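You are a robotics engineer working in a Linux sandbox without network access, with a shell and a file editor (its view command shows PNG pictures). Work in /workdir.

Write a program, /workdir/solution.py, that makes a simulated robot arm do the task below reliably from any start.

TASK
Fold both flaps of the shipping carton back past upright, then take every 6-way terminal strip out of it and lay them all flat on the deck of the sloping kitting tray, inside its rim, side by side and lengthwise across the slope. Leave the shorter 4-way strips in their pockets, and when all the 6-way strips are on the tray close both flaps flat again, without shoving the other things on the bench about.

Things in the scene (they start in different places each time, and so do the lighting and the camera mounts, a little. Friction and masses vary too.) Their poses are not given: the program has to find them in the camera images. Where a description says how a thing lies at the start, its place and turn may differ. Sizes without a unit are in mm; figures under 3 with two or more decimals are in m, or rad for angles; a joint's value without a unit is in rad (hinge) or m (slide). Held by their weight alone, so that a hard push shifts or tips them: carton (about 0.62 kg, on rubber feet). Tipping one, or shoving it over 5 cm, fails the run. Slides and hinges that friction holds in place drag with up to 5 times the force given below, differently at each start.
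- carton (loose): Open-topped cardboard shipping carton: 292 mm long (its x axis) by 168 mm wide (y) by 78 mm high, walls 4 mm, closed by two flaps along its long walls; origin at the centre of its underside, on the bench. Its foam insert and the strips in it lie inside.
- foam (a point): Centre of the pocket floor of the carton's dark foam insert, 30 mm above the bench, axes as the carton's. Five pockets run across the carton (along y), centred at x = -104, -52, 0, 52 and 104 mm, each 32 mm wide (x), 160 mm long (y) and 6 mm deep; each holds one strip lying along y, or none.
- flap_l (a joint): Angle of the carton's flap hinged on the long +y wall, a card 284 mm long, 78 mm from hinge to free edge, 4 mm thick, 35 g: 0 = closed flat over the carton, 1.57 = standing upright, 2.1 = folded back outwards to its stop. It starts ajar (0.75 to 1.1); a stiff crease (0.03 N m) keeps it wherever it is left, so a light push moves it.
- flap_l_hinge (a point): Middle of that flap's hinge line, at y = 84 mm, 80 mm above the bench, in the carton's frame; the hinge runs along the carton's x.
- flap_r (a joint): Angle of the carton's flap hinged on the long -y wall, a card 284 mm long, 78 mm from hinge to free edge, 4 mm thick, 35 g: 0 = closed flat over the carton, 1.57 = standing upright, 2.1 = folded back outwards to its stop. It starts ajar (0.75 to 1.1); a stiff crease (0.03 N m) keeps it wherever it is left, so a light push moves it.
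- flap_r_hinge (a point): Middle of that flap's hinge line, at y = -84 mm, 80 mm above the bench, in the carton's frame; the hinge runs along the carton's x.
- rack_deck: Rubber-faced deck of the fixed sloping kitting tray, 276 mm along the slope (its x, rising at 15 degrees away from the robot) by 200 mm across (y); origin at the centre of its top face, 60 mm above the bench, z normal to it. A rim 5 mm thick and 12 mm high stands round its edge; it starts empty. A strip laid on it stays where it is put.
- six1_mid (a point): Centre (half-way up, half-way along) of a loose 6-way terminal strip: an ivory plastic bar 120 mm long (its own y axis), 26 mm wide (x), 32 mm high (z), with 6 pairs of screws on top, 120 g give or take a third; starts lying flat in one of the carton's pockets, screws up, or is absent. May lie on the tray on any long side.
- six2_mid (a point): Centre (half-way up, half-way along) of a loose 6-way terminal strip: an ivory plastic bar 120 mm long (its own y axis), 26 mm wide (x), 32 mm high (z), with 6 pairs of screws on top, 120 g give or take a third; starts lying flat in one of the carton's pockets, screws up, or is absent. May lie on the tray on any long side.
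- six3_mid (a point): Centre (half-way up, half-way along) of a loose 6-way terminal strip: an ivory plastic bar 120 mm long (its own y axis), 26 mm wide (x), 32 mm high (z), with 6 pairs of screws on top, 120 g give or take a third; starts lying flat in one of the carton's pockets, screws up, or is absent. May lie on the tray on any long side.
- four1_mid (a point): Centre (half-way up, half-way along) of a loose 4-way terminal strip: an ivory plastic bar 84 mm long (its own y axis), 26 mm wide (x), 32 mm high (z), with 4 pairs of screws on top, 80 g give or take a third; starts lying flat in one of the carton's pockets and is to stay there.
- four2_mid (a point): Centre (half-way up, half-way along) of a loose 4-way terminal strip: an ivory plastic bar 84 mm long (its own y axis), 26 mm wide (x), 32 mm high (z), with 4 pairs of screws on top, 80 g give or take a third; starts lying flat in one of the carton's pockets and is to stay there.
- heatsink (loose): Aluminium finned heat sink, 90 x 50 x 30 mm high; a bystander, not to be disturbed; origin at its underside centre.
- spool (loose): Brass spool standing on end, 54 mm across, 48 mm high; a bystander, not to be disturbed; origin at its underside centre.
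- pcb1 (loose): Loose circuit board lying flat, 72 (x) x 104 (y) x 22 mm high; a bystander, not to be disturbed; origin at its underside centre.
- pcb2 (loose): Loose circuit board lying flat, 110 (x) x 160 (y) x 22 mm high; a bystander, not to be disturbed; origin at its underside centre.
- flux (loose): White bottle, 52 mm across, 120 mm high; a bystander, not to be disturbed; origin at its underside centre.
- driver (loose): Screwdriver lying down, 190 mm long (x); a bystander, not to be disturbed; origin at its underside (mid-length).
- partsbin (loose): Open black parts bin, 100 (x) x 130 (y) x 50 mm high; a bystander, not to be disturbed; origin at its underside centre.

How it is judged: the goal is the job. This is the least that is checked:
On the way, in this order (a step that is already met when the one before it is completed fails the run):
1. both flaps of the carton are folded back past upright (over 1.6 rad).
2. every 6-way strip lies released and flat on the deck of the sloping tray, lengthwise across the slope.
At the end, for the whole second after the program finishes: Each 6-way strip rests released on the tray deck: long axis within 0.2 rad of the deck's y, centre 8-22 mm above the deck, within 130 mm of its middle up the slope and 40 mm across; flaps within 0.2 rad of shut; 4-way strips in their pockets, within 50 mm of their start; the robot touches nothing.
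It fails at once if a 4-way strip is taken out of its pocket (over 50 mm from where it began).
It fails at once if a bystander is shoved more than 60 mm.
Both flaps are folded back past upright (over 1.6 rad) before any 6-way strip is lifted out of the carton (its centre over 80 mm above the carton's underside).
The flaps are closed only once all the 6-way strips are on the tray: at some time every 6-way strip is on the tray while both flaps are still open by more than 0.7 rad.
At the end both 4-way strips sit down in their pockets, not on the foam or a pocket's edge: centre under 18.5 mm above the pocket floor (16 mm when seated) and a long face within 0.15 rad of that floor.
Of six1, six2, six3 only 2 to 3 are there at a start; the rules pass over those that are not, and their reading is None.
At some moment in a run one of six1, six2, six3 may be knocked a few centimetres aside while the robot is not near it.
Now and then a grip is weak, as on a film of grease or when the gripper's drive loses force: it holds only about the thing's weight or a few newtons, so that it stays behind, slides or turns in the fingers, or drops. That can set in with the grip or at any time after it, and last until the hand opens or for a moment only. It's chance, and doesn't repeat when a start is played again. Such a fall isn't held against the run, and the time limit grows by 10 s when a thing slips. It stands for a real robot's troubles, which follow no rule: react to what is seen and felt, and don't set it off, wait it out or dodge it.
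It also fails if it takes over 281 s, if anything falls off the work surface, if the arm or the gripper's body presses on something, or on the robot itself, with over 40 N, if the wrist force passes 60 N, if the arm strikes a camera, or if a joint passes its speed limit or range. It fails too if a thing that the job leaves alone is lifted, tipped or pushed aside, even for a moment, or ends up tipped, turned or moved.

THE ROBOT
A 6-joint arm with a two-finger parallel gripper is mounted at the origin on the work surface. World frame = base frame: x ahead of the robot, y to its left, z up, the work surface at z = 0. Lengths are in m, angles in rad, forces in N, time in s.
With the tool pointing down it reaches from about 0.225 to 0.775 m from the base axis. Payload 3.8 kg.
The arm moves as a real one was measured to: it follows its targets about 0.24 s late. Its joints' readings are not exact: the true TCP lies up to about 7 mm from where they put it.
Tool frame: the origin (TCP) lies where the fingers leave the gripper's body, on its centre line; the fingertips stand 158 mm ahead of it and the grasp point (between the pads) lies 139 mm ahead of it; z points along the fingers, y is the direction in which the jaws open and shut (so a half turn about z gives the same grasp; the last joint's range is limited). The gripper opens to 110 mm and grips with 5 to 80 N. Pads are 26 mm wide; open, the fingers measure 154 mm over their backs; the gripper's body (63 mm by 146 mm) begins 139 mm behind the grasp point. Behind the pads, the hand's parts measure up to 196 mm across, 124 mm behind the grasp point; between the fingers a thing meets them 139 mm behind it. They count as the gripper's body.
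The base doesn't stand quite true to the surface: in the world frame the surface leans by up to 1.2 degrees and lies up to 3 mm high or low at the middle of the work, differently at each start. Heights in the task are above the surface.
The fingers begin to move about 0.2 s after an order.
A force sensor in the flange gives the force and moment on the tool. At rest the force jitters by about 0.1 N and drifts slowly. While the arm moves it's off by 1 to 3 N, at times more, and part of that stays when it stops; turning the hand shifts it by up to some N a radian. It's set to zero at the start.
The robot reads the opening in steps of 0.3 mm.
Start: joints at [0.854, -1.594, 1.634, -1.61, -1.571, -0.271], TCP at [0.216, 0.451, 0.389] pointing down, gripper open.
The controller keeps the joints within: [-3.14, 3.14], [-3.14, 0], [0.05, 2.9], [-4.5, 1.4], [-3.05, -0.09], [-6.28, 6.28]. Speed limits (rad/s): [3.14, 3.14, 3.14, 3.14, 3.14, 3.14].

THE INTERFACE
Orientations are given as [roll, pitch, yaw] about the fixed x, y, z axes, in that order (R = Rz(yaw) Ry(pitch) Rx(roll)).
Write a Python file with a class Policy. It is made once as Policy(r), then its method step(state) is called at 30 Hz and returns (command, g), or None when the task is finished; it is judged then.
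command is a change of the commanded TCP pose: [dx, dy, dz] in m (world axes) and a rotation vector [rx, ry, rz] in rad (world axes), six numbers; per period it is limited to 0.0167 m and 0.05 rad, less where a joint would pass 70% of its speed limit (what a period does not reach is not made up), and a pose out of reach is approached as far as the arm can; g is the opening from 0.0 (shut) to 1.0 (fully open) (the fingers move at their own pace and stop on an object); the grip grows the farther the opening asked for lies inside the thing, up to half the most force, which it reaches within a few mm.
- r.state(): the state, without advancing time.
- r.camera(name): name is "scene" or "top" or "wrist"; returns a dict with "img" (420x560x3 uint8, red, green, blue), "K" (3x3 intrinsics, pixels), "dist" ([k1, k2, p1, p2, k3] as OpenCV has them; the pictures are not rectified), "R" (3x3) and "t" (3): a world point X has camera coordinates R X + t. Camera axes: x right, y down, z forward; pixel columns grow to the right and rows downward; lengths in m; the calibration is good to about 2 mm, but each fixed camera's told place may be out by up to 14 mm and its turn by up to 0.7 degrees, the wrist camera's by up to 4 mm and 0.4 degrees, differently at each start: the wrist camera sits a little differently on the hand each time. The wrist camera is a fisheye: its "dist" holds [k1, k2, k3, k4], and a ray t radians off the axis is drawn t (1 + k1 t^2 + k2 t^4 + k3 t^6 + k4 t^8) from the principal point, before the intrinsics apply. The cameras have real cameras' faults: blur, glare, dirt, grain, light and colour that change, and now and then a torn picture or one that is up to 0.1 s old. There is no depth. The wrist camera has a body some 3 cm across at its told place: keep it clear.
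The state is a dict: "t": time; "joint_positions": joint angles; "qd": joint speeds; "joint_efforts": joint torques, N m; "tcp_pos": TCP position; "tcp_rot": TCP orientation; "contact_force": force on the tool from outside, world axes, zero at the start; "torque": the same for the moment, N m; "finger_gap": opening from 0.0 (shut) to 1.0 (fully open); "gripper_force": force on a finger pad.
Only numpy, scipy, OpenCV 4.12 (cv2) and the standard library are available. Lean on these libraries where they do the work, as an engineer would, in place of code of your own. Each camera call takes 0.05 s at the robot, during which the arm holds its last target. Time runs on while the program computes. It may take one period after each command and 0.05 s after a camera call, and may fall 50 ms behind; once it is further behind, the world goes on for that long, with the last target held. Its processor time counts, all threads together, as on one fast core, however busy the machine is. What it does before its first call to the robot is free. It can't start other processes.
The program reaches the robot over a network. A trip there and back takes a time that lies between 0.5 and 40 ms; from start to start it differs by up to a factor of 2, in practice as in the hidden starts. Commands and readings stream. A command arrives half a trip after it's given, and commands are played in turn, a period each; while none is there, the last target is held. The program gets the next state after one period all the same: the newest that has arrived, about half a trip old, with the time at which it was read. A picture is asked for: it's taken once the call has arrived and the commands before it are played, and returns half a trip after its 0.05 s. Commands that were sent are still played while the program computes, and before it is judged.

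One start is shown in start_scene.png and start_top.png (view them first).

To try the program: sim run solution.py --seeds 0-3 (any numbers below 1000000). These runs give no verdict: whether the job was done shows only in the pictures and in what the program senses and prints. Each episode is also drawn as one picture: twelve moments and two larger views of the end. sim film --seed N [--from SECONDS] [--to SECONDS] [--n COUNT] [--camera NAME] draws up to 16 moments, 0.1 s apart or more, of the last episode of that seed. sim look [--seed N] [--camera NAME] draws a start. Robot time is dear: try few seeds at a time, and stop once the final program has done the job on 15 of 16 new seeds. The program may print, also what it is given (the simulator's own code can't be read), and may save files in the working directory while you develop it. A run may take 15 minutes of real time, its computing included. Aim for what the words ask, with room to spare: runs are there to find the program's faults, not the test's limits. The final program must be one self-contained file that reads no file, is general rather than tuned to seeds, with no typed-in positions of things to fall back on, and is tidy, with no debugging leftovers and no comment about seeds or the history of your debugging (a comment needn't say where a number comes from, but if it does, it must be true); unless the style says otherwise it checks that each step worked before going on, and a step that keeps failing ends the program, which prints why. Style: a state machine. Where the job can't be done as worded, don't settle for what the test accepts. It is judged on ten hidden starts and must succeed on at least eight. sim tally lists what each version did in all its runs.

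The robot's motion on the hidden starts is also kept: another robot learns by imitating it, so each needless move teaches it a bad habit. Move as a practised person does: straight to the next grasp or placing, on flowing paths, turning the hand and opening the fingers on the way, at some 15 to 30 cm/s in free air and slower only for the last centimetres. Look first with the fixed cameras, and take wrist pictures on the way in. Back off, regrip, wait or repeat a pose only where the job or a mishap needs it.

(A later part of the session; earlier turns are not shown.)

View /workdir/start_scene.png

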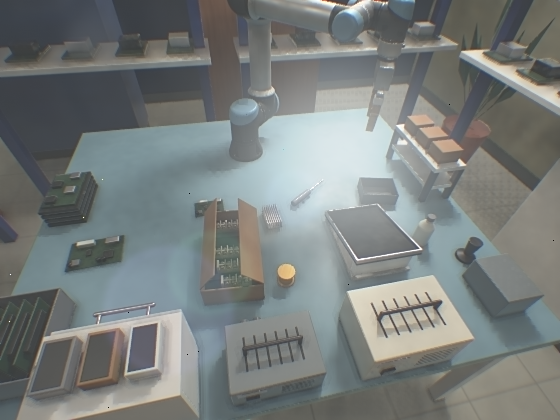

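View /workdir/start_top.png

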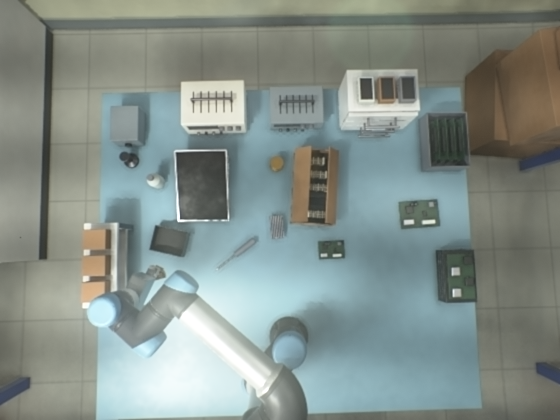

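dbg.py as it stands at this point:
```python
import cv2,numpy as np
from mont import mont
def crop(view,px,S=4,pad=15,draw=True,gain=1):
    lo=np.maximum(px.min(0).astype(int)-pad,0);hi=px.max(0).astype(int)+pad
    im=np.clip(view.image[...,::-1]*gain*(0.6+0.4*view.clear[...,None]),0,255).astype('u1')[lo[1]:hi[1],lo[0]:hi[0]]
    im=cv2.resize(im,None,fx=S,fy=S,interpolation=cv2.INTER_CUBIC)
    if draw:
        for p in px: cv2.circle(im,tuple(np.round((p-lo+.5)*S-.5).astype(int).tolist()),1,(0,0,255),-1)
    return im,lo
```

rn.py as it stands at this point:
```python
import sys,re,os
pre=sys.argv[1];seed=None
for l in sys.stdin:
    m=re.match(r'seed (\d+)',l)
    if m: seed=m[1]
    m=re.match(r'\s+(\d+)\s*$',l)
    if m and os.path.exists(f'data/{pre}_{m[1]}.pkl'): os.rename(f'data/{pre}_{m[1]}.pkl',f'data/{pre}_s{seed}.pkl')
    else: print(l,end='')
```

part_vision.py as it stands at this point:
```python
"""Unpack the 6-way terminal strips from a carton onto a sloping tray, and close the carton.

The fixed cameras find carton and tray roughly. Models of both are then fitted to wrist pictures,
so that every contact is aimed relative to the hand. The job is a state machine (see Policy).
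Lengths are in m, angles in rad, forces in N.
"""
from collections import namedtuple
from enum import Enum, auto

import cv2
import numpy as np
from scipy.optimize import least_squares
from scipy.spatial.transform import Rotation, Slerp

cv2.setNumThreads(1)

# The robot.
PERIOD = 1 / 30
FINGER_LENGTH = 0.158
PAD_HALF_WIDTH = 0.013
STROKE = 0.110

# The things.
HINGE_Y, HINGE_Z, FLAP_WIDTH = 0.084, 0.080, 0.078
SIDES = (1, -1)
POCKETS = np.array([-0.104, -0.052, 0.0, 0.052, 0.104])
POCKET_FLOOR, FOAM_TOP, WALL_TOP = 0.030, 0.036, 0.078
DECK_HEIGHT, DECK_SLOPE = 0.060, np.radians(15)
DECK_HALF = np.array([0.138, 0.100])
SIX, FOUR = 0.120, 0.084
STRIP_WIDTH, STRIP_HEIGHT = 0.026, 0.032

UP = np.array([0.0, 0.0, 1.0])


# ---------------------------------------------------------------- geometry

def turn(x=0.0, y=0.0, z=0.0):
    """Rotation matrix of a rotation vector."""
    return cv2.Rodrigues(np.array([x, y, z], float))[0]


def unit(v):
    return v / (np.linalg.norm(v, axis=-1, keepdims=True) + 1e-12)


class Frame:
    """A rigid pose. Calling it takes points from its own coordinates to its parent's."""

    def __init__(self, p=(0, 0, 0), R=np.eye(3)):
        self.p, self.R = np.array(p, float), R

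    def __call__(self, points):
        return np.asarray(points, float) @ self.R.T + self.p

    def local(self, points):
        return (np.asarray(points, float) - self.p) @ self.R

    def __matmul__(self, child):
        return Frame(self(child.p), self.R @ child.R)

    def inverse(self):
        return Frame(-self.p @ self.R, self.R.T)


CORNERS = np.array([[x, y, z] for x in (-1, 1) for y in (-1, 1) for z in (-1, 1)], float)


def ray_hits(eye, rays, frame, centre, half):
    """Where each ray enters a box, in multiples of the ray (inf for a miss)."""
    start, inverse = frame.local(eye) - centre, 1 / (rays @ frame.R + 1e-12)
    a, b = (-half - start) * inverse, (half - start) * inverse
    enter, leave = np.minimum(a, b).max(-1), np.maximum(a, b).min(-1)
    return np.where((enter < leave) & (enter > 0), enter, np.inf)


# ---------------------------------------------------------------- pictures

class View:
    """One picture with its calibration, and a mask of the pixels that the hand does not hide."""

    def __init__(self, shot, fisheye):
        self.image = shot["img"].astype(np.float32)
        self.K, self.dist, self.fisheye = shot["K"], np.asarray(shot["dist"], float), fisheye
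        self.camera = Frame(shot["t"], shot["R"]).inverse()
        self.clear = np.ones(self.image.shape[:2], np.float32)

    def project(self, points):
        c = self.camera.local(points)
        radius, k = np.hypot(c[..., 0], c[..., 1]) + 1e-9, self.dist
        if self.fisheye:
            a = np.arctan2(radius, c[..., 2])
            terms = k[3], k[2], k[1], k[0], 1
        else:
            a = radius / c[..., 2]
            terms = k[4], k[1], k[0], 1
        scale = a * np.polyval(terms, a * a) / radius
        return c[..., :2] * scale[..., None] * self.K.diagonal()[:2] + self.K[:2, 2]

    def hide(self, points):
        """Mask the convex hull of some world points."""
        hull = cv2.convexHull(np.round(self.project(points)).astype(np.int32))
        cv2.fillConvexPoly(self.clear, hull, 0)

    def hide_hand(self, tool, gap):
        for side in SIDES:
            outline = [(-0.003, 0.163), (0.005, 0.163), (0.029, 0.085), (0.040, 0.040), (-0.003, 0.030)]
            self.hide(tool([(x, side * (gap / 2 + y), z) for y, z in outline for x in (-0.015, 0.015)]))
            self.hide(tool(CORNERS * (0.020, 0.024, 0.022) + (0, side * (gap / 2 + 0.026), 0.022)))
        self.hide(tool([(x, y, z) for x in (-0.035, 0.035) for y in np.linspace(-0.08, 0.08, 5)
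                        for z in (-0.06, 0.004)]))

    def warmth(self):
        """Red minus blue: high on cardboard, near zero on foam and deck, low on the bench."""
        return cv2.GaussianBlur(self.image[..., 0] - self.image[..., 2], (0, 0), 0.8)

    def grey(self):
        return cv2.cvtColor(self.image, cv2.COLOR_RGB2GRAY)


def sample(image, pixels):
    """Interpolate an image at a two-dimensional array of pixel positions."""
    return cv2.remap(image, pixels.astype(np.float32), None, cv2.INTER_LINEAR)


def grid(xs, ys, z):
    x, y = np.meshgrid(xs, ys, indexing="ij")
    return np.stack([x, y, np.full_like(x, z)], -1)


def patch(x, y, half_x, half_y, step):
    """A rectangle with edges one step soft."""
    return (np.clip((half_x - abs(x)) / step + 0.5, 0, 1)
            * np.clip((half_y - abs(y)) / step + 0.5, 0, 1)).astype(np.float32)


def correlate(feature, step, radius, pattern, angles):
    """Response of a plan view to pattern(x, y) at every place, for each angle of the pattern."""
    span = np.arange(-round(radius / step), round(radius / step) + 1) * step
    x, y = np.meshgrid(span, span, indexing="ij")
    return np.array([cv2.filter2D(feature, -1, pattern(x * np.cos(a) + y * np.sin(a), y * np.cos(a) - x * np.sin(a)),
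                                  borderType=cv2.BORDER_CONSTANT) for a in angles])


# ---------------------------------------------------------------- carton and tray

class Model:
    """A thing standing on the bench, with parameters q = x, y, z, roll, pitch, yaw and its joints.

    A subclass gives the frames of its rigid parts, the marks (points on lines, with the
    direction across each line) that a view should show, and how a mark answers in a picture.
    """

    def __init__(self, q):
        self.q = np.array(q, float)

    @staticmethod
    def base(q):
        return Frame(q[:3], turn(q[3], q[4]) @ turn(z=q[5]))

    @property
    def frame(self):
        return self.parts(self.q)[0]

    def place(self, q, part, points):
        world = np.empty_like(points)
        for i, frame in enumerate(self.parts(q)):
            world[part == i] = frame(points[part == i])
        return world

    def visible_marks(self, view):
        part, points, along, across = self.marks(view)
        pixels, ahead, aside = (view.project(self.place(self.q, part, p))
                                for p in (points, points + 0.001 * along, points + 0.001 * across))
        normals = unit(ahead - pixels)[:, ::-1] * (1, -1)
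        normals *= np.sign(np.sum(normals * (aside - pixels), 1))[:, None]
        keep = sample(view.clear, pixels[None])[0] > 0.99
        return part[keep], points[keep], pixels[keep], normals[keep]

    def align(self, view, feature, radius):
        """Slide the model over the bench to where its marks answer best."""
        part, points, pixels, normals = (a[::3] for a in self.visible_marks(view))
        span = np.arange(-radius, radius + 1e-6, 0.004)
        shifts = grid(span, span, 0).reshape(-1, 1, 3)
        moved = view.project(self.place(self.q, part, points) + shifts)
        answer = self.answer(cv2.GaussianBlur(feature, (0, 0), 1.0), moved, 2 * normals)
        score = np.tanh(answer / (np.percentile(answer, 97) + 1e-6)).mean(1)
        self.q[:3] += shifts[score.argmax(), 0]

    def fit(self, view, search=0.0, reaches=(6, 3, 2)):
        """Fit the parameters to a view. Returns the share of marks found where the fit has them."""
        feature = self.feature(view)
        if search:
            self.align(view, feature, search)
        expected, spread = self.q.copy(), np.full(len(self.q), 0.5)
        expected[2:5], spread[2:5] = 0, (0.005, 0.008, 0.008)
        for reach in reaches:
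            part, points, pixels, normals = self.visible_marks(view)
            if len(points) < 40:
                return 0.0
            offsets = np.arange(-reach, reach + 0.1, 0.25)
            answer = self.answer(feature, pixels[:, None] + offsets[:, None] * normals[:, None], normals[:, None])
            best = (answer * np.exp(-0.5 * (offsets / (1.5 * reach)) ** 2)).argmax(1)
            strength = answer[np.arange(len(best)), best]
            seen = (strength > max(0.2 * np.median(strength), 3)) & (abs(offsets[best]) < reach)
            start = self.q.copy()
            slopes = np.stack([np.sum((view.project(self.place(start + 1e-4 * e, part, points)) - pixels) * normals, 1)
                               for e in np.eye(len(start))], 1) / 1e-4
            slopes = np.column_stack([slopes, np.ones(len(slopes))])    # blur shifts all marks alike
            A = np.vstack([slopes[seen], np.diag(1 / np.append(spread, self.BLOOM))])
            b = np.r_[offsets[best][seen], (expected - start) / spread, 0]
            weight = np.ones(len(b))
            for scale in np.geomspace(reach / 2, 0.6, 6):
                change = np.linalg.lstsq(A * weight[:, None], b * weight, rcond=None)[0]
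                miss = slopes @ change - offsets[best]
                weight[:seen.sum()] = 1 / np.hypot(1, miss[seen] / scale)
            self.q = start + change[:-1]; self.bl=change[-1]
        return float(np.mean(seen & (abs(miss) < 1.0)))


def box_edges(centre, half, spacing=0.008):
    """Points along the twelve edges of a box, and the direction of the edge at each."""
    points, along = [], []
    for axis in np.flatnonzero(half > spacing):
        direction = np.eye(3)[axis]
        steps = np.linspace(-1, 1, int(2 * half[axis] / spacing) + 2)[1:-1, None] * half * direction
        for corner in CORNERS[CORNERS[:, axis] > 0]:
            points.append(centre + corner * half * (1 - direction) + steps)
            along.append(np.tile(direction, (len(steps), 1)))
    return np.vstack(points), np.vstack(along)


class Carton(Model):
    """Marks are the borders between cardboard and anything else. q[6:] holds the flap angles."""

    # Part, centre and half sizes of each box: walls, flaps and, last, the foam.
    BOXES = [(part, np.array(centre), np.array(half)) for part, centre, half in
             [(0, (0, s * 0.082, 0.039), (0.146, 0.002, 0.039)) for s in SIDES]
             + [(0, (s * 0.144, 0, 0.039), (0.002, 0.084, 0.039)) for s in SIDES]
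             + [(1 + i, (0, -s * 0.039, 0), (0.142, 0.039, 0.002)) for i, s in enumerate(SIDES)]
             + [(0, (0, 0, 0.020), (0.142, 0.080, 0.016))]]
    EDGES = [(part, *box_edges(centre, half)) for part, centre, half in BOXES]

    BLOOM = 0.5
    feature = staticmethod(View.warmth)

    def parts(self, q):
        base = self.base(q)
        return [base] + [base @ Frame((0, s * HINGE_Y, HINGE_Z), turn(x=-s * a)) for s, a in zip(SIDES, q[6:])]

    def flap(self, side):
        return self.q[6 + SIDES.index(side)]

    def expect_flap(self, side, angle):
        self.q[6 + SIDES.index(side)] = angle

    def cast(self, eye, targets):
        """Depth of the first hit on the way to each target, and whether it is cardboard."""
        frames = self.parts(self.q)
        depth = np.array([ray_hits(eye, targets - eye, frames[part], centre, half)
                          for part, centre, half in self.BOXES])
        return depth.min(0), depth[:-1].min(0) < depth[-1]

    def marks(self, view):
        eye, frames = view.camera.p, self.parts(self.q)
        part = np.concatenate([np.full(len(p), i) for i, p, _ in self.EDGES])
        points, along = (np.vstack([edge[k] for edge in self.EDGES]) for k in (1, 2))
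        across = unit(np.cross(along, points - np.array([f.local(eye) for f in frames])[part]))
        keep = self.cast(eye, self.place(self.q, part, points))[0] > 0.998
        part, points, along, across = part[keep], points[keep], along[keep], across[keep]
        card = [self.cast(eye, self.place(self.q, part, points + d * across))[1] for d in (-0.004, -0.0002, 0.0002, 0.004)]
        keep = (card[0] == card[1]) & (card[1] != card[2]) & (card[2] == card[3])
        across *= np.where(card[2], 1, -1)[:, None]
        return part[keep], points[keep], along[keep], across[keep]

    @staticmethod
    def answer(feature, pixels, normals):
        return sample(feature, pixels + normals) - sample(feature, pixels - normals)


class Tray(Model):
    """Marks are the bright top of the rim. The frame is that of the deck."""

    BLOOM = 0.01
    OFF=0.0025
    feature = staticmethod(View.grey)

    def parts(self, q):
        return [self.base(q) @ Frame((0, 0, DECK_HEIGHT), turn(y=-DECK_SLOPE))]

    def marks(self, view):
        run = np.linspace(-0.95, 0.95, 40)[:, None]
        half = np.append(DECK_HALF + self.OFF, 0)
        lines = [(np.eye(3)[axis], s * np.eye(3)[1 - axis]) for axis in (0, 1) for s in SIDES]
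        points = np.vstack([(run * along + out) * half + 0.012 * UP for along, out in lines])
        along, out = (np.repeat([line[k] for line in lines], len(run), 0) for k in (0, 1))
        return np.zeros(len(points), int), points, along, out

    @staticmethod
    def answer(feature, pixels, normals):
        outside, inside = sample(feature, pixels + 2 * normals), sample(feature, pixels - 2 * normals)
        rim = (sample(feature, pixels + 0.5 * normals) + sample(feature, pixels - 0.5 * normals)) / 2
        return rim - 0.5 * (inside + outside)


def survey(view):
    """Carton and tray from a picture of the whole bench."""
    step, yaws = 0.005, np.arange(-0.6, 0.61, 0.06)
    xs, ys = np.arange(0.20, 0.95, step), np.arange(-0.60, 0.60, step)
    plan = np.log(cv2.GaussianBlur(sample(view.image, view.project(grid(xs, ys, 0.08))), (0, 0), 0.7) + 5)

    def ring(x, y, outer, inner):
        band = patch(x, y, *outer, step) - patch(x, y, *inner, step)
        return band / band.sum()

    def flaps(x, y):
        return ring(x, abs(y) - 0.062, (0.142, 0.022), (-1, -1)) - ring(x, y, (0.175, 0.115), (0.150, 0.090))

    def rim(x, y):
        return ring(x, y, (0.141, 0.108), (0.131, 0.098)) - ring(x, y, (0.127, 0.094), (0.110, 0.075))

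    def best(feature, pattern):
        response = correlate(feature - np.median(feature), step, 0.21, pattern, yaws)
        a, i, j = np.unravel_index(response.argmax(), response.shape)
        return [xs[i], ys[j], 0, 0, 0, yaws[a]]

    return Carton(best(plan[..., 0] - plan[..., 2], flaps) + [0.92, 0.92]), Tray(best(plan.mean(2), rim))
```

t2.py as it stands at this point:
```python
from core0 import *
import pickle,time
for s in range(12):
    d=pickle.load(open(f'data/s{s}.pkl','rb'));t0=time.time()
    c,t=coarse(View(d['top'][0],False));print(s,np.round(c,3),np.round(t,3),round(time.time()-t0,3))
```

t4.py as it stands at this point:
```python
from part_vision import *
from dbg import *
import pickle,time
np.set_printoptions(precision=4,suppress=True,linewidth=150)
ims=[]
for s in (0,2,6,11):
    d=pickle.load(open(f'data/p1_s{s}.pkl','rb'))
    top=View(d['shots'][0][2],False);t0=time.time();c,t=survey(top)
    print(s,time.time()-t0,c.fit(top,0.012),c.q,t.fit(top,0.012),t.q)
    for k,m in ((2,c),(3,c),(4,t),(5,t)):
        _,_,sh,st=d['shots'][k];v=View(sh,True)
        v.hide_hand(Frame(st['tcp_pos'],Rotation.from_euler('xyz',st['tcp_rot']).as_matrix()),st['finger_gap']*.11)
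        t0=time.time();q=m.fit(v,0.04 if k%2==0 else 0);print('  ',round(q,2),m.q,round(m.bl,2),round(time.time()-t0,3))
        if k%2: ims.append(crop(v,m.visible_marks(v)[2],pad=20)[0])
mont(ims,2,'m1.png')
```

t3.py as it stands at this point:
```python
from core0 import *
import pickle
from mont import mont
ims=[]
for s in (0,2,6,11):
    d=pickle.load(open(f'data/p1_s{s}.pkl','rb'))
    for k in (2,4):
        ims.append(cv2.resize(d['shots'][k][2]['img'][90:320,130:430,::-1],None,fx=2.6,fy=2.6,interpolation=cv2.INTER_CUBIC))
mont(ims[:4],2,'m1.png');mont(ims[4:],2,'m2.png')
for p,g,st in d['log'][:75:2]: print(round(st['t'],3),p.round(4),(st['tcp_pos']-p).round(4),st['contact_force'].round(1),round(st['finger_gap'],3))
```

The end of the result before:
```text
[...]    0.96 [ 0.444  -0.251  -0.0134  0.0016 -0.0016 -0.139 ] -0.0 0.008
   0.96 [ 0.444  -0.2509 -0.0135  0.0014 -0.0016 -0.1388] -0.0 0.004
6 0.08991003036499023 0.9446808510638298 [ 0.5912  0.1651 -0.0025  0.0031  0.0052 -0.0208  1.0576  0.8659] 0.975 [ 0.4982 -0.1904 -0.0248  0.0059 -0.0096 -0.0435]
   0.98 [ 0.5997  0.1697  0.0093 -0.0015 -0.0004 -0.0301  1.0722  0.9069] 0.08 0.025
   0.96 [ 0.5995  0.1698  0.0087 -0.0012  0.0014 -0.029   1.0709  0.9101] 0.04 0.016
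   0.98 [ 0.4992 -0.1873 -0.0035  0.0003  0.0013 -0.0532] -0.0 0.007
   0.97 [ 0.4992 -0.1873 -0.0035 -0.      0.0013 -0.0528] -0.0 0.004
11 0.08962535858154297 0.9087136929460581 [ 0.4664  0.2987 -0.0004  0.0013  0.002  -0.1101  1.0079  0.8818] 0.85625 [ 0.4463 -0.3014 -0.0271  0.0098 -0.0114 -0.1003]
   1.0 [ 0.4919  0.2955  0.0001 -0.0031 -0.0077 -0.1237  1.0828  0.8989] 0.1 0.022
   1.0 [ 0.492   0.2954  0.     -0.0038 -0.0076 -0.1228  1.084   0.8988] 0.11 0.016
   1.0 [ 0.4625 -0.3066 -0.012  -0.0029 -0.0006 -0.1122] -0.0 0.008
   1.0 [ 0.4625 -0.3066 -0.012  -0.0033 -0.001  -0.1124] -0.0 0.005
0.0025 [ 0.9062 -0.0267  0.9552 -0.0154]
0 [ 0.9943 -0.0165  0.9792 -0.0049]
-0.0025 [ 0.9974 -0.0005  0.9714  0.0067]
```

```bash
cd /workdir; python3 - <<'E'
s=open('part_vision.py').read()
s=s.replace("""            slopes = np.column_stack([slopes, np.ones(len(slopes))])    # blur shifts all marks alike
            A = np.vstack([slopes[seen], np.diag(1 / np.append(spread, self.BLOOM))])
            b = np.r_[offsets[best][seen], (expected - start) / spread, 0]
""","""            A = np.vstack([slopes[seen], np.diag(1 / spread)])
            b = np.r_[offsets[best][seen], (expected - start) / spread]
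""").replace("self.q = start + change[:-1]; self.bl=change[-1]","self.q = start + change").replace("    BLOOM = 0.5\n","").replace("    BLOOM = 0.01\n    OFF=0.0025\n","").replace("DECK_HALF + self.OFF","DECK_HALF - 0.0025").replace("(0.005, 0.008, 0.008)","(0.010, 0.008, 0.008)").replace("(0.141, 0.108), (0.131, 0.098)) - ring(x, y, (0.127, 0.094), (0.110, 0.075)","(0.135, 0.102), (0.127, 0.094)) - ring(x, y, (0.122, 0.089), (0.105, 0.072)")
open('part_vision.py','w').write(s)
E
sed -i 's/round(m.bl,2),//' t4.py; python3 t4.py
cat > t6.py <<'E'
from part_vision import *
from dbg import *
import pickle
ims=[]
for s in range(12):
    d=pickle.load(open(f'data/s{s}.pkl','rb'));v=View(d['wrist'][0],True);st=d['state']
    T=Frame(st['tcp_pos'],Rotation.from_euler('xyz',st['tcp_rot']).as_matrix())
    px=v.project(T([(x,s*y,z) for s in SIDES for x,y,z in [(-.013,.055,.158),(0,.055,.158),(.013,.055,.158),(-.013,.055,.04),(.013,.055,.04),(-.013,.055,.1),(.013,.055,.1),(-.013,.077,.1),(-.013,.077,.04)]]))
    ims.append(crop(v,px,S=4,pad=8)[0])
mont(ims,2,'m1.png')
E
python3 t6.py
```

View /workdir/m1.png

```text
0 0.09569716453552246 0.9159663865546218 [ 0.5757  0.1754 -0.003   0.0004  0.0031 -0.1253  0.94    0.8425] 1.0 [ 0.6223 -0.0759  0.0032  0.0004  0.0005  0.0553]
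   1.0 [ 0.5691  0.1699  0.0102  0.0003 -0.0029 -0.1173  0.9239  0.8582] 0.023
   1.0 [ 0.5691  0.17    0.0101  0.0004 -0.0025 -0.1176  0.9217  0.8592] 0.02
   1.0 [ 0.6181 -0.0809  0.0071  0.0005  0.0016  0.0674] 0.008
   1.0 [ 0.6181 -0.081   0.0072 -0.0003  0.0011  0.0684] 0.005
2 0.09501862525939941 0.9094488188976378 [ 0.522   0.3019  0.0022  0.0018  0.0015 -0.1054  1.0091  0.9776] 1.0 [ 0.456  -0.2374  0.0012  0.001   0.0004 -0.1385]
   0.93 [ 0.513   0.2925  0.007  -0.0009 -0.0069 -0.1063  1.0389  0.9804] 0.025
   0.92 [ 0.513   0.2926  0.007  -0.0004 -0.0066 -0.1056  1.0398  0.9808] 0.017
   0.98 [ 0.4451 -0.2464 -0.0007  0.0011  0.0003 -0.1395] 0.008
   0.98 [ 0.4451 -0.2464 -0.0005  0.0006  0.     -0.1391] 0.004
6 0.09058284759521484 0.9404255319148936 [ 0.5916  0.1654 -0.0057  0.003   0.0059 -0.0217  1.0606  0.8697] 1.0 [ 0.4954 -0.1862  0.0059 -0.0009  0.0012 -0.0468]
   0.97 [ 0.5997  0.1696  0.0089 -0.0017 -0.0006 -0.0299  1.0743  0.9093] 0.022
   0.95 [ 0.5995  0.1698  0.0087 -0.0007  0.0017 -0.0295  1.0729  0.91  ] 0.015
   0.99 [ 0.4993 -0.1834  0.0096 -0.003   0.0018 -0.0524] 0.007
   0.99 [ 0.4994 -0.1834  0.0095 -0.0032  0.0019 -0.052 ] 0.004
11 0.0888979434967041 0.9061224489795918 [ 0.4679  0.3007 -0.0116  0.0032  0.0014 -0.1084  1.028   0.8975] 0.99375 [ 0.4444 -0.2972 -0.0055 -0.0017 -0.0021 -0.1109]
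   0.99 [ 0.4919  0.2953 -0.0005 -0.0022 -0.0069 -0.1237  1.0901  0.9018] 0.022
   0.99 [ 0.492   0.2953 -0.0005 -0.0022 -0.0071 -0.1233  1.0914  0.9016] 0.016
   1.0 [ 0.4626 -0.3024  0.0018 -0.007  -0.003  -0.1129] 0.007
   1.0 [ 0.4626 -0.3025  0.0017 -0.0074 -0.0032 -0.1124] 0.004
```

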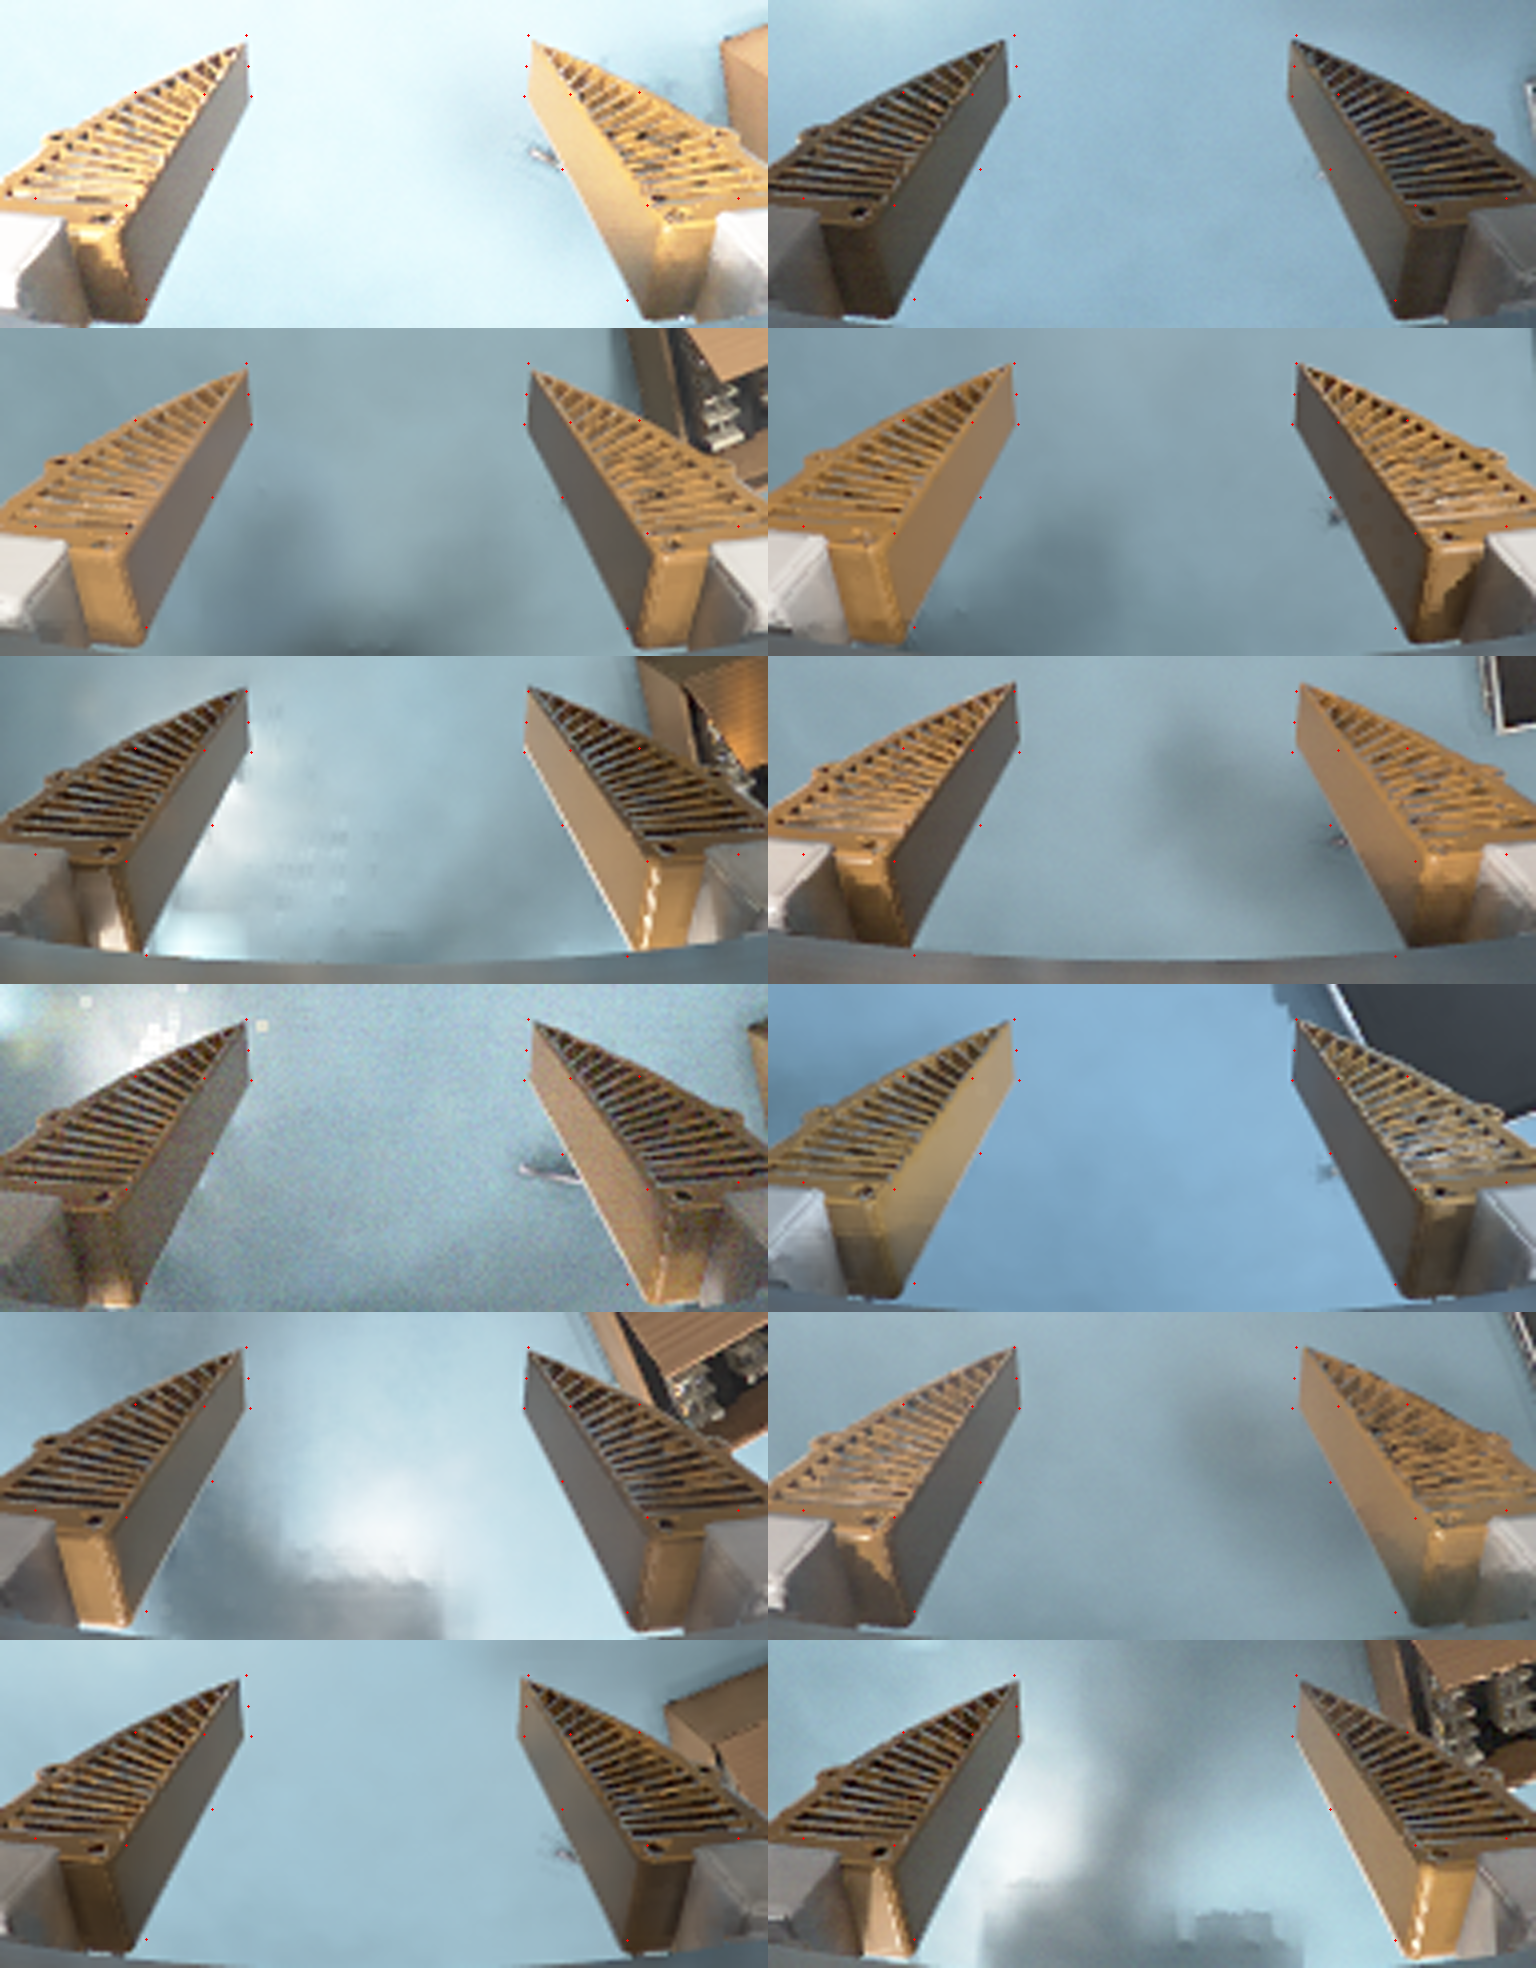

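```bash
cd /workdir; python3 - <<'E'
s=open('part_vision.py').read()
s=s.replace("""        expected, spread = self.q.copy(), np.full(len(self.q), 0.5)
        expected[2:5], spread[2:5] = 0, (0.010, 0.008, 0.008)
""","""        expected, spread = self.prior()
""").replace("""    def place(self, q, part, points):""",'''    def prior(self):
        """Expected value and spread of each parameter: the thing stands level on the bench."""
        expected, spread = self.q.copy(), np.full(len(self.q), 0.5)
        expected[2:5], spread[2:5] = 0, (0.010, 0.008, 0.008)
        return expected, spread

    @staticmethod
    def answer(feature, pixels, normals):
        return sample(feature, pixels + normals) - sample(feature, pixels - normals)

    def place(self, q, part, points):''').replace('''

    @staticmethod
    def answer(feature, pixels, normals):
        return sample(feature, pixels + normals) - sample(feature, pixels - normals)


class Tray''','''


class Tray''').replace('''def survey(view):''','''class Fingers(Model):
    """The orange fingers' outline near their tips. q is how far off they appear, in tool axes."""

    # Far inner edge, tip and back of a finger: x, distance behind the pad's face, z.
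    OUTLINE = np.array([(0.0125, 0.0005, 0.090), (0.0125, 0.0005, 0.157), (-0.0125, 0.0005, 0.157), (-0.0125, 0.0230, 0.105)])
    INSIDE = np.array([0, 0.008, 0.110])

    feature = staticmethod(View.warmth)

    def __init__(self, tool, gap):
        super().__init__(np.zeros(3))
        self.tool, self.gap = tool, gap

    def parts(self, q):
        return [self.tool @ Frame(q)]

    def prior(self):
        return np.zeros(3), np.full(3, 0.002)

    def marks(self, view):
        run = np.linspace(0.15, 0.85, 12)[:, None]
        points = np.vstack([a + run * (b - a) for a, b in zip(self.OUTLINE, self.OUTLINE[1:])])
        along = np.repeat(unit(np.diff(self.OUTLINE, axis=0)), len(run), 0)
        one = points + (0, self.gap / 2, 0), along, unit(self.INSIDE - points)
        return (np.zeros(2 * len(points), int), *(np.vstack([a, a * (1, -1, 1)]) for a in one))


def survey(view):''')
open('part_vision.py','w').write(s)
E
cat > t6.py <<'E'
from part_vision import *
from dbg import *
import pickle
np.set_printoptions(precision=1,suppress=True,linewidth=150)
ims=[];Q=[]
for s in range(12):
    d=pickle.load(open(f'data/s{s}.pkl','rb'));st=d['state']
    T=Frame(st['tcp_pos'],Rotation.from_euler('xyz',st['tcp_rot']).as_matrix())
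    for k in (0,1):
        v=View(d['wrist'][k],True);f=Fingers(T,st['finger_gap']*.11);print(s,round(f.fit(v,reaches=(4,2)),2),f.q*1e3,end=' ');Q.append(f.q)
    if s in (0,2,6,11):
      for k in (3,5):
        _,_,sh,st=pickle.load(open(f'data/p1_s{s}.pkl','rb'))['shots'][k];v2=View(sh,True)
        f2=Fingers(Frame(st['tcp_pos'],Rotation.from_euler('xyz',st['tcp_rot']).as_matrix()),st['finger_gap']*.11);print('|',round(f2.fit(v2,reaches=(4,2)),2),f2.q*1e3,end='')
    print()
    ims.append(crop(v,f.visible_marks(v)[2],S=5,pad=8)[0])
print(np.mean(Q,0)*1e3,np.std(Q,0)*1e3)
mont(ims[:6],2,'m1.png')
E
python3 t6.py
```

View /workdir/m1.png

```text
0 1.0 [ 0.  -0.4 -1.1] 0 1.0 [ 0.  -0.4 -1. ] | 0.74 [-0.3 -0.5  1. ]| 0.89 [-0.1 -0.2  0.9]
1 1.0 [-0.   2.9  0.7] 1 1.0 [-0.   2.9  0.6] 
2 0.99 [ 0.7 -0.4  1.4] 2 0.97 [ 0.7 -0.4  1.3] | 0.57 [-0.6 -0.8 -0.2]| 0.64 [-0.8 -0.5 -0.3]
3 1.0 [-1.8  0.2  0.5] 3 1.0 [-1.8  0.2  0.5] 
4 1.0 [-2.7  0.5  2.2] 4 1.0 [-2.7  0.5  2.2] 
5 1.0 [-4.6 -0.7  2.1] 5 1.0 [-4.6 -0.7  2. ] 
6 1.0 [-1.4 -0.8 -0.9] 6 1.0 [-1.3 -0.8 -0.7] | 0.79 [-1.7 -1.3  0.7]| 0.82 [-1.1 -1.   0.5]
7 1.0 [-1.2  0.9  0.6] 7 0.99 [-1.1  0.9  0.7] 
8 1.0 [-0.6  1.2  0.7] 8 1.0 [-0.6  1.2  0.6] 
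9 1.0 [-2.  -1.6  0.7] 9 1.0 [-2.1 -1.6  0.7] 
10 1.0 [0.3 2.8 2. ] 10 1.0 [0.3 2.9 2. ] 
11 0.99 [ 1.2 -1.2  2.1] 11 0.99 [ 1.2 -1.2  2. ] | 0.74 [-0.1 -1.6  1.6]| 0.85 [ 0.2 -1.8  0.6]
[-1.   0.3  0.9] [1.6 1.4 1. ]
```

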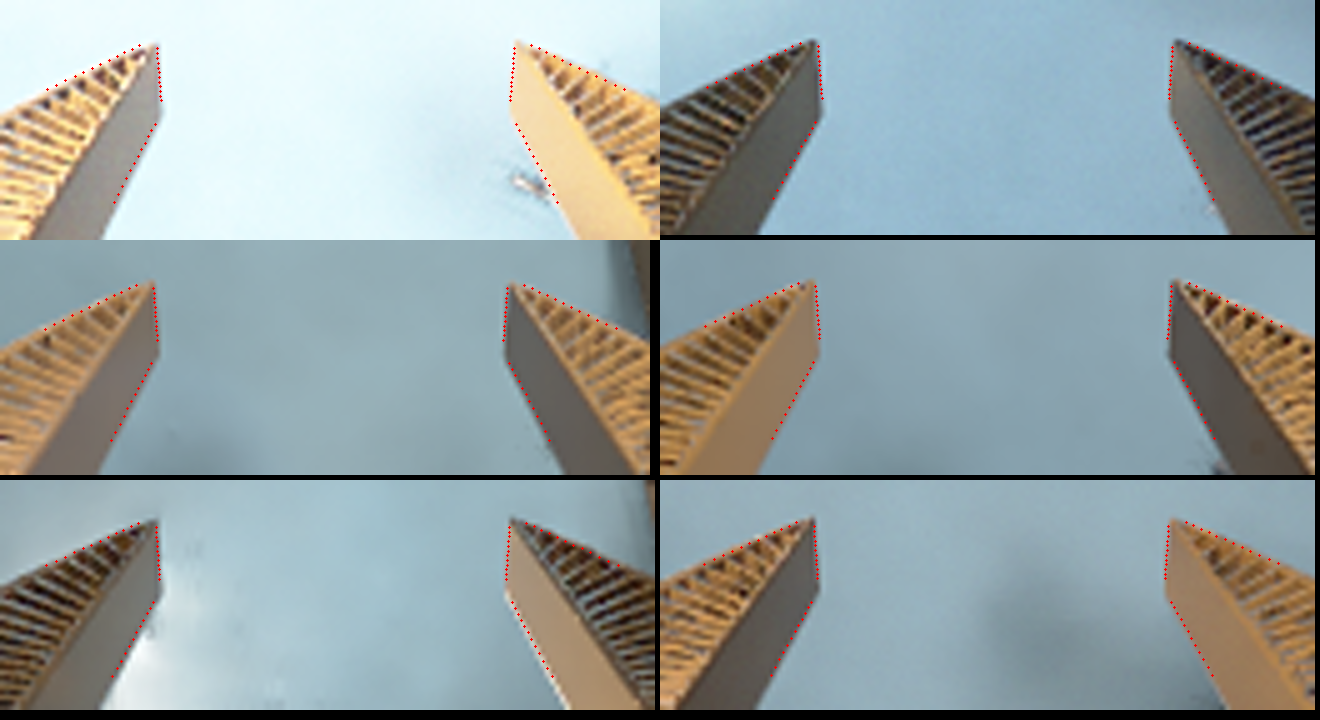

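```bash
cd /workdir; python3 - <<'E'
s=open('part_vision.py').read()
s=s.replace("[(0.0125, 0.0005, 0.090), (0.0125, 0.0005, 0.157), (-0.0125, 0.0005, 0.157), (-0.0125, 0.0230, 0.105)]","[(0.012, 0.0005, 0.091), (0.012, 0.0005, 0.158), (-0.013, 0.0005, 0.158), (-0.013, 0.023, 0.106)]")
open('part_vision.py','w').write(s)
E
cat > part_arm.py <<'E'


# ---------------------------------------------------------------- motion

# Hand axes for a grasp from above, in the frame of the strip: the jaws open across it.
GRASP = np.array([[0.0, -1, 0], [-1, 0, 0], [0, 0, -1]])
FAST, BRISK, SLOW = 0.28, 0.15, 0.04
ACCELERATION, TURN_RATE = 1.0, 1.0

# A fingertip position and hand orientation, the speed on the way there, and how widely to round it.
Via = namedtuple("Via", "p R speed blend", defaults=(FAST, 0.04))


def trajectory(start, vias, first_speed, last_speed):
    """Fingertip poses, a period apart, along the rounded polygon through the vias."""
    knots = [Via(start.p, start.R)]
    for via in vias:
        if np.linalg.norm(via.p - knots[-1].p) > 1e-4:
            knots.append(via)
    if len(knots) < 2:
        return []
    corners = np.array([k.p for k in knots])
    legs = np.linalg.norm(np.diff(corners, axis=0), axis=1)
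    marks = np.r_[0, np.cumsum(legs)]
    along = np.linspace(0, marks[-1], int(marks[-1] / 0.001) + 5)
    points = np.stack([np.interp(along, marks, c) for c in corners.T], 1)
    directions = unit(np.diff(corners, axis=0))
    share = np.where((np.arange(len(legs)) == 0) | (np.arange(len(legs)) == len(legs) - 1), 0.9, 0.5) * legs
    for i in range(1, len(legs)):
        radius = min(knots[i].blend, share[i - 1], share[i])
        depth = np.clip(radius - abs(along - marks[i]), 0, None)
        points += (depth ** 2 / (4 * radius))[:, None] * (directions[i] - directions[i - 1])

    rotations = Rotation.from_matrix([k.R for k in knots])
    turns = (rotations[1:] * rotations[:-1].inv()).magnitude() + 1e-6
    limits = np.minimum([k.speed for k in knots[1:]], TURN_RATE * legs / turns)
    speed = limits[np.clip(np.searchsorted(marks, along) - 1, 0, len(legs) - 1)]
    steps = np.linalg.norm(np.diff(points, axis=0), axis=1) + 1e-9
    bend = np.linalg.norm(np.diff(unit(np.diff(points, axis=0)), axis=0), axis=1) / steps[1:]
    speed[1:-1] = np.minimum(speed[1:-1], np.sqrt(1.5 * ACCELERATION / (bend + 1e-6)))
    speed[0], speed[-1] = min(speed[0], first_speed), min(speed[-1], last_speed)
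    gain = 2 * ACCELERATION * np.r_[0, np.cumsum(steps)]
    squared = np.minimum.accumulate(speed ** 2 - gain) + gain
    speed = np.sqrt(np.clip(np.minimum.accumulate((squared + gain)[::-1])[::-1] - gain, 0, None))
    times = np.r_[0, np.cumsum(2 * steps / (speed[1:] + speed[:-1]))]
    ticks = np.linspace(0, times[-1], int(np.ceil(times[-1] / PERIOD)) + 1)[1:]
    at = np.interp(ticks, times, along)
    return [Frame(p, R) for p, R in zip(np.stack([np.interp(at, along, c) for c in points.T], 1),
                                        Slerp(marks, rotations)(at).as_matrix())]


class Arm:
    """Streams fingertip motions. The methods that take time are generators of (command, g)."""

    def __init__(self, state):
        self.sense(state)
        self.target, self.speed, self.opening = self.tip, 0.0, STROKE

    def sense(self, state):
        self.time = state["t"]
        self.tool = Frame(state["tcp_pos"], Rotation.from_euler("xyz", state["tcp_rot"]).as_matrix())
        self.tip = self.tool @ Frame(FINGER_LENGTH * UP)
        self.gap, self.grip = state["finger_gap"] * STROKE, state["gripper_force"]
        self.force = np.array(state["contact_force"])
        self.joint_speed = np.abs(state["qd"]).max()

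    def command(self, pose):
        old, self.target = self.target, pose
        shift = pose(-FINGER_LENGTH * UP) - old(-FINGER_LENGTH * UP)
        return np.r_[shift, Rotation.from_matrix(pose.R @ old.R.T).as_rotvec()], self.opening / STROKE

    def move(self, *vias, onward=0.0, stop_if=lambda: False):
        """Follow the vias, ending at the speed `onward`. Returns False if stop_if cut it short."""
        poses = trajectory(self.target, vias, self.speed, onward)
        self.speed = 0.0
        for pose in poses:
            if stop_if():
                return False
            yield self.command(pose)
        self.speed = onward
        return True

    def wait(self, until, timeout):
        """Hold the target until a condition is met. Returns whether it was."""
        self.speed, end = 0.0, self.time + timeout
        while not until() and self.time < end:
            yield self.command(self.target)
        return until()

    def lag(self):
        return np.linalg.norm(self.tip.p - self.target.p)

    def settle(self, within=0.004):
        return (yield from self.wait(lambda: self.lag() < within, 0.8))
E
cat > part_test.py <<'E'

class Policy:
    def __init__(s,r):
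        s.r=r;s.arm=None;s.mount=np.zeros(3);s.flow=s.run()
    def step(s,st):
        if s.arm is None: s.arm=Arm(st)
        s.arm.sense(st);return next(s.flow,None)
    def wrist(s):
        v=View(s.r.camera('wrist'),True)
        tool=v.camera@s.cam2tool
        v.camera=Frame(v.camera.p-tool.R@s.mount,v.camera.R);v.hide_hand(tool,s.arm.gap);return v
    def run(s):
        a=s.arm
        np.set_printoptions(precision=4,suppress=True,linewidth=150)
        v=View(s.r.camera('wrist'),True);f=Fingers(a.tool,a.gap);f.fit(v,reaches=(4,2));s.mount=f.q;s.cam2tool=v.camera.inverse()@a.tool
        top=View(s.r.camera('top'),False);c,t=survey(top);c.fit(top,0.012);t.fit(top,0.012)
        a.opening=0.038
        C=lambda x,y,z,sp=FAST,b=0.04:Via(c.frame((x,y,z)),c.frame.R@GRASP,sp,b)
        yield from a.move(C(0,0,0.2));yield from a.settle(0.008)
        old=c.q.copy();print('carton',c.fit(s.wrist(),0.04),c.q);t.q[:3]+=c.q[:3]-old[:3]
        vias=[]
        for side in SIDES:
            for k,an in enumerate(np.linspace(c.flap(side)-0.15,np.pi/2,4)):
                y=HINGE_Y-FLAP_WIDTH*np.cos(an)-0.015;z=HINGE_Z+FLAP_WIDTH*np.sin(an)-0.02
                if k==0 and side==1: vias.append(C(0,side*y,z+0.045))
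                vias.append(C(0,side*y,z,FAST if k==0 else BRISK,0.012))
            vias.append(C(0,side*0.094,0.138,BRISK,0.002))
            yield from a.move(*vias);vias=[];yield from a.settle(0.008);c.expect_flap(side,1.9)
        yield from a.move(C(0,-0.07,0.16));yield from a.settle()
        print('open',c.fit(s.wrist(),reaches=(8,4,2)),c.q)
        for i in s.pockets():
            x=POCKETS[i]
            yield from a.move(C(x,-0.02,0.16),onward=0.1);s.wrist()
            yield from a.move(C(x,0,0.1),C(x,0,0.065,BRISK),C(x,0,0.041,0.06));yield from a.settle(0.005)
            a.opening=0.014
            yield from a.wait(lambda:a.grip>15,1.0)
            T=lambda x,z,sp=FAST,b=0.04:Via(t.frame((x,0,z)),t.frame.R@GRASP,sp,b)
            sx=x*0.6
            up=t.frame((sx,0,0.12));up[2]=0.2
            yield from a.move(C(x,0,0.08,BRISK),C(x,0,0.2),Via(up,t.frame.R@GRASP),onward=0.1)
            print('tray',t.fit(s.wrist(),0.02),t.q)
            yield from a.move(T(sx,0.035,BRISK),onward=0.02)
            f0=a.force.copy()
            ok=yield from a.move(T(sx,0.0,0.02),stop_if=lambda:(a.force-f0)[2]>6)
            print('contact',not ok,a.time,t.frame.local(a.tip.p))
            yield a.command(Frame(a.tip.p,a.target.R))
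            a.opening=0.038
            yield from a.wait(lambda:a.gap>0.03,1)
            yield from a.move(T(sx,0.07,BRISK),Via(up,t.frame.R@GRASP),onward=0.1);s.wrist()
            yield from a.move(C(0,-0.06,0.2),onward=0.1)
            print('carton',c.fit(s.wrist(),0.02),c.q)
        for side in SIDES:
            e=HINGE_Y-FLAP_WIDTH*np.cos(c.flap(side))+0.028
            vias=[C(0,0,0.18,FAST),C(0,side*e,0.19,FAST,0.03),C(0,side*e,0.138,BRISK,0.01)]
            for an in np.linspace(np.pi/2,0.25,6):
                vias.append(C(0,side*(HINGE_Y-0.058*np.cos(an)+0.013+0.002*np.sin(an)),HINGE_Z+0.058*np.sin(an)+0.002*np.cos(an),BRISK))
            yield from a.move(*vias,onward=0.02);f0=a.force.copy()
            ok=yield from a.move(C(0,side*0.039,0.07,0.02),stop_if=lambda:(a.force-f0)[2]>8)
            print('flap',not ok,a.time,c.frame.local(a.tip.p))
            yield a.command(Frame(a.tip.p,a.target.R));c.expect_flap(side,0)
        yield from a.move(C(0,-0.04,0.18));yield from a.settle()
        print('shut',c.fit(s.wrist()),c.q)
        s.r.camera('top');s.r.camera('scene')
    def pockets(s): return [0,3]
E
cat > harness.py <<'E'


import os as _os, pickle as _pk
_Inner=Policy
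class _R:
    def __init__(s,r,f): s.r=r;s.f=f;s.st=None
    def state(s): return s.r.state()
    def camera(s,n):
        d=s.r.camera(n);_pk.dump(('shot',n,d,s.st),s.f);s.f.flush();return d
class Policy:
    def __init__(s,r):
        s.f=open('/workdir/data/run_%d.pkl'%_os.getpid(),'wb');s.r=_R(r,s.f);s.p=_Inner(s.r);print(_os.getpid())
    def step(s,st):
        s.r.st=st;o=s.p.step(st)
        if o is not None and 'inject' in globals(): o=inject(s.p,st,o)
        _pk.dump(('step',st,o,s.p.arm.target.p,str(getattr(s.p,'state',''))),s.f);s.f.flush();return o
E
cat part_vision.py part_arm.py part_test.py harness.py > dev.py; sim run dev.py --seeds 2,6 | python3 rn.py run
```

```text
seed 2: ran (34.63 s, 0.08 s of it while the program computed)
  peaks (forces smoothed over 0.04 s; joint_speed as a share of its limit): {'wrist_N': 45.42, 'joint_speed': 0.29}
  printed:
    carton 0.9595959595959596 [ 0.5128  0.2938  0.008  -0.0014 -0.0083 -0.1062  1.0327  0.9879]
    open 0.9915966386554622 [ 0.5128  0.2939  0.008   0.005  -0.0126 -0.1026  1.9181  1.9001]
    tray 0.9439252336448598 [ 0.4435 -0.2455  0.0014  0.0014 -0.0006 -0.1364]
    contact True 12.725 [-0.0624  0.      0.0085]
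    carton 0.984251968503937 [ 0.5134  0.2938  0.0079  0.0014 -0.0122 -0.1037  1.9188  1.9144]
    tray 0.9306930693069307 [ 0.4446 -0.2451  0.0008 -0.0006  0.0003 -0.1387]
    contact True 22.8333 [0.0311 0.0001 0.0105]
    carton 1.0 [ 0.513   0.2939  0.0082  0.0021 -0.0094 -0.1016  1.9205  1.9145]
    flap True 28.8667 [0.0004 0.0403 0.0811]
    flap True 32.1667 [ 0.0005 -0.0396  0.0798]
    shut 0.9754601226993865 [ 0.5125  0.2931  0.0074  0.0023 -0.0046 -0.1046  0.0505  0.0287]
seed 6: ran (32.72 s, 0.08 s of it while the program computed)
  peaks (forces smoothed over 0.04 s; joint_speed as a share of its limit): {'wrist_N': 45.34, 'joint_speed': 0.27}
  printed:
    carton 0.9719101123595506 [ 0.5986  0.169   0.0079 -0.0005  0.0016 -0.0308  1.0705  0.9014]
    open 0.9369747899159664 [ 0.5982  0.1686  0.0072 -0.0033  0.0043 -0.0304  1.9023  1.9173]
    tray 1.0 [ 0.4975 -0.1843  0.0073 -0.0024 -0.0005 -0.051 ]
    contact True 12.4583 [-0.0624  0.0001  0.0104]
    carton 0.8809523809523809 [ 0.5984  0.1686  0.0066 -0.0022  0.0046 -0.0309  1.9065  1.9276]
    tray 0.9795918367346939 [ 0.4979 -0.1832  0.0082 -0.0016  0.0005 -0.0532]
    contact True 21.5333 [0.0313 0.0001 0.0086]
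    carton 0.8611111111111112 [ 0.5981  0.1688  0.007  -0.0027  0.0057 -0.0314  1.9124  1.9142]
    flap True 26.9667 [0.0003 0.0401 0.0804]
    flap True 30.2667 [ 0.0004 -0.0397  0.0797]
    shut 0.9759036144578314 [ 0.5983  0.17    0.007   0.001  -0.     -0.0316 -0.0085  0.0708]
seed 2 drawn, picture: /workdir/pics/film_18_2.png
seed 6 drawn, picture: /workdir/pics/film_18_6.png
2 run
```

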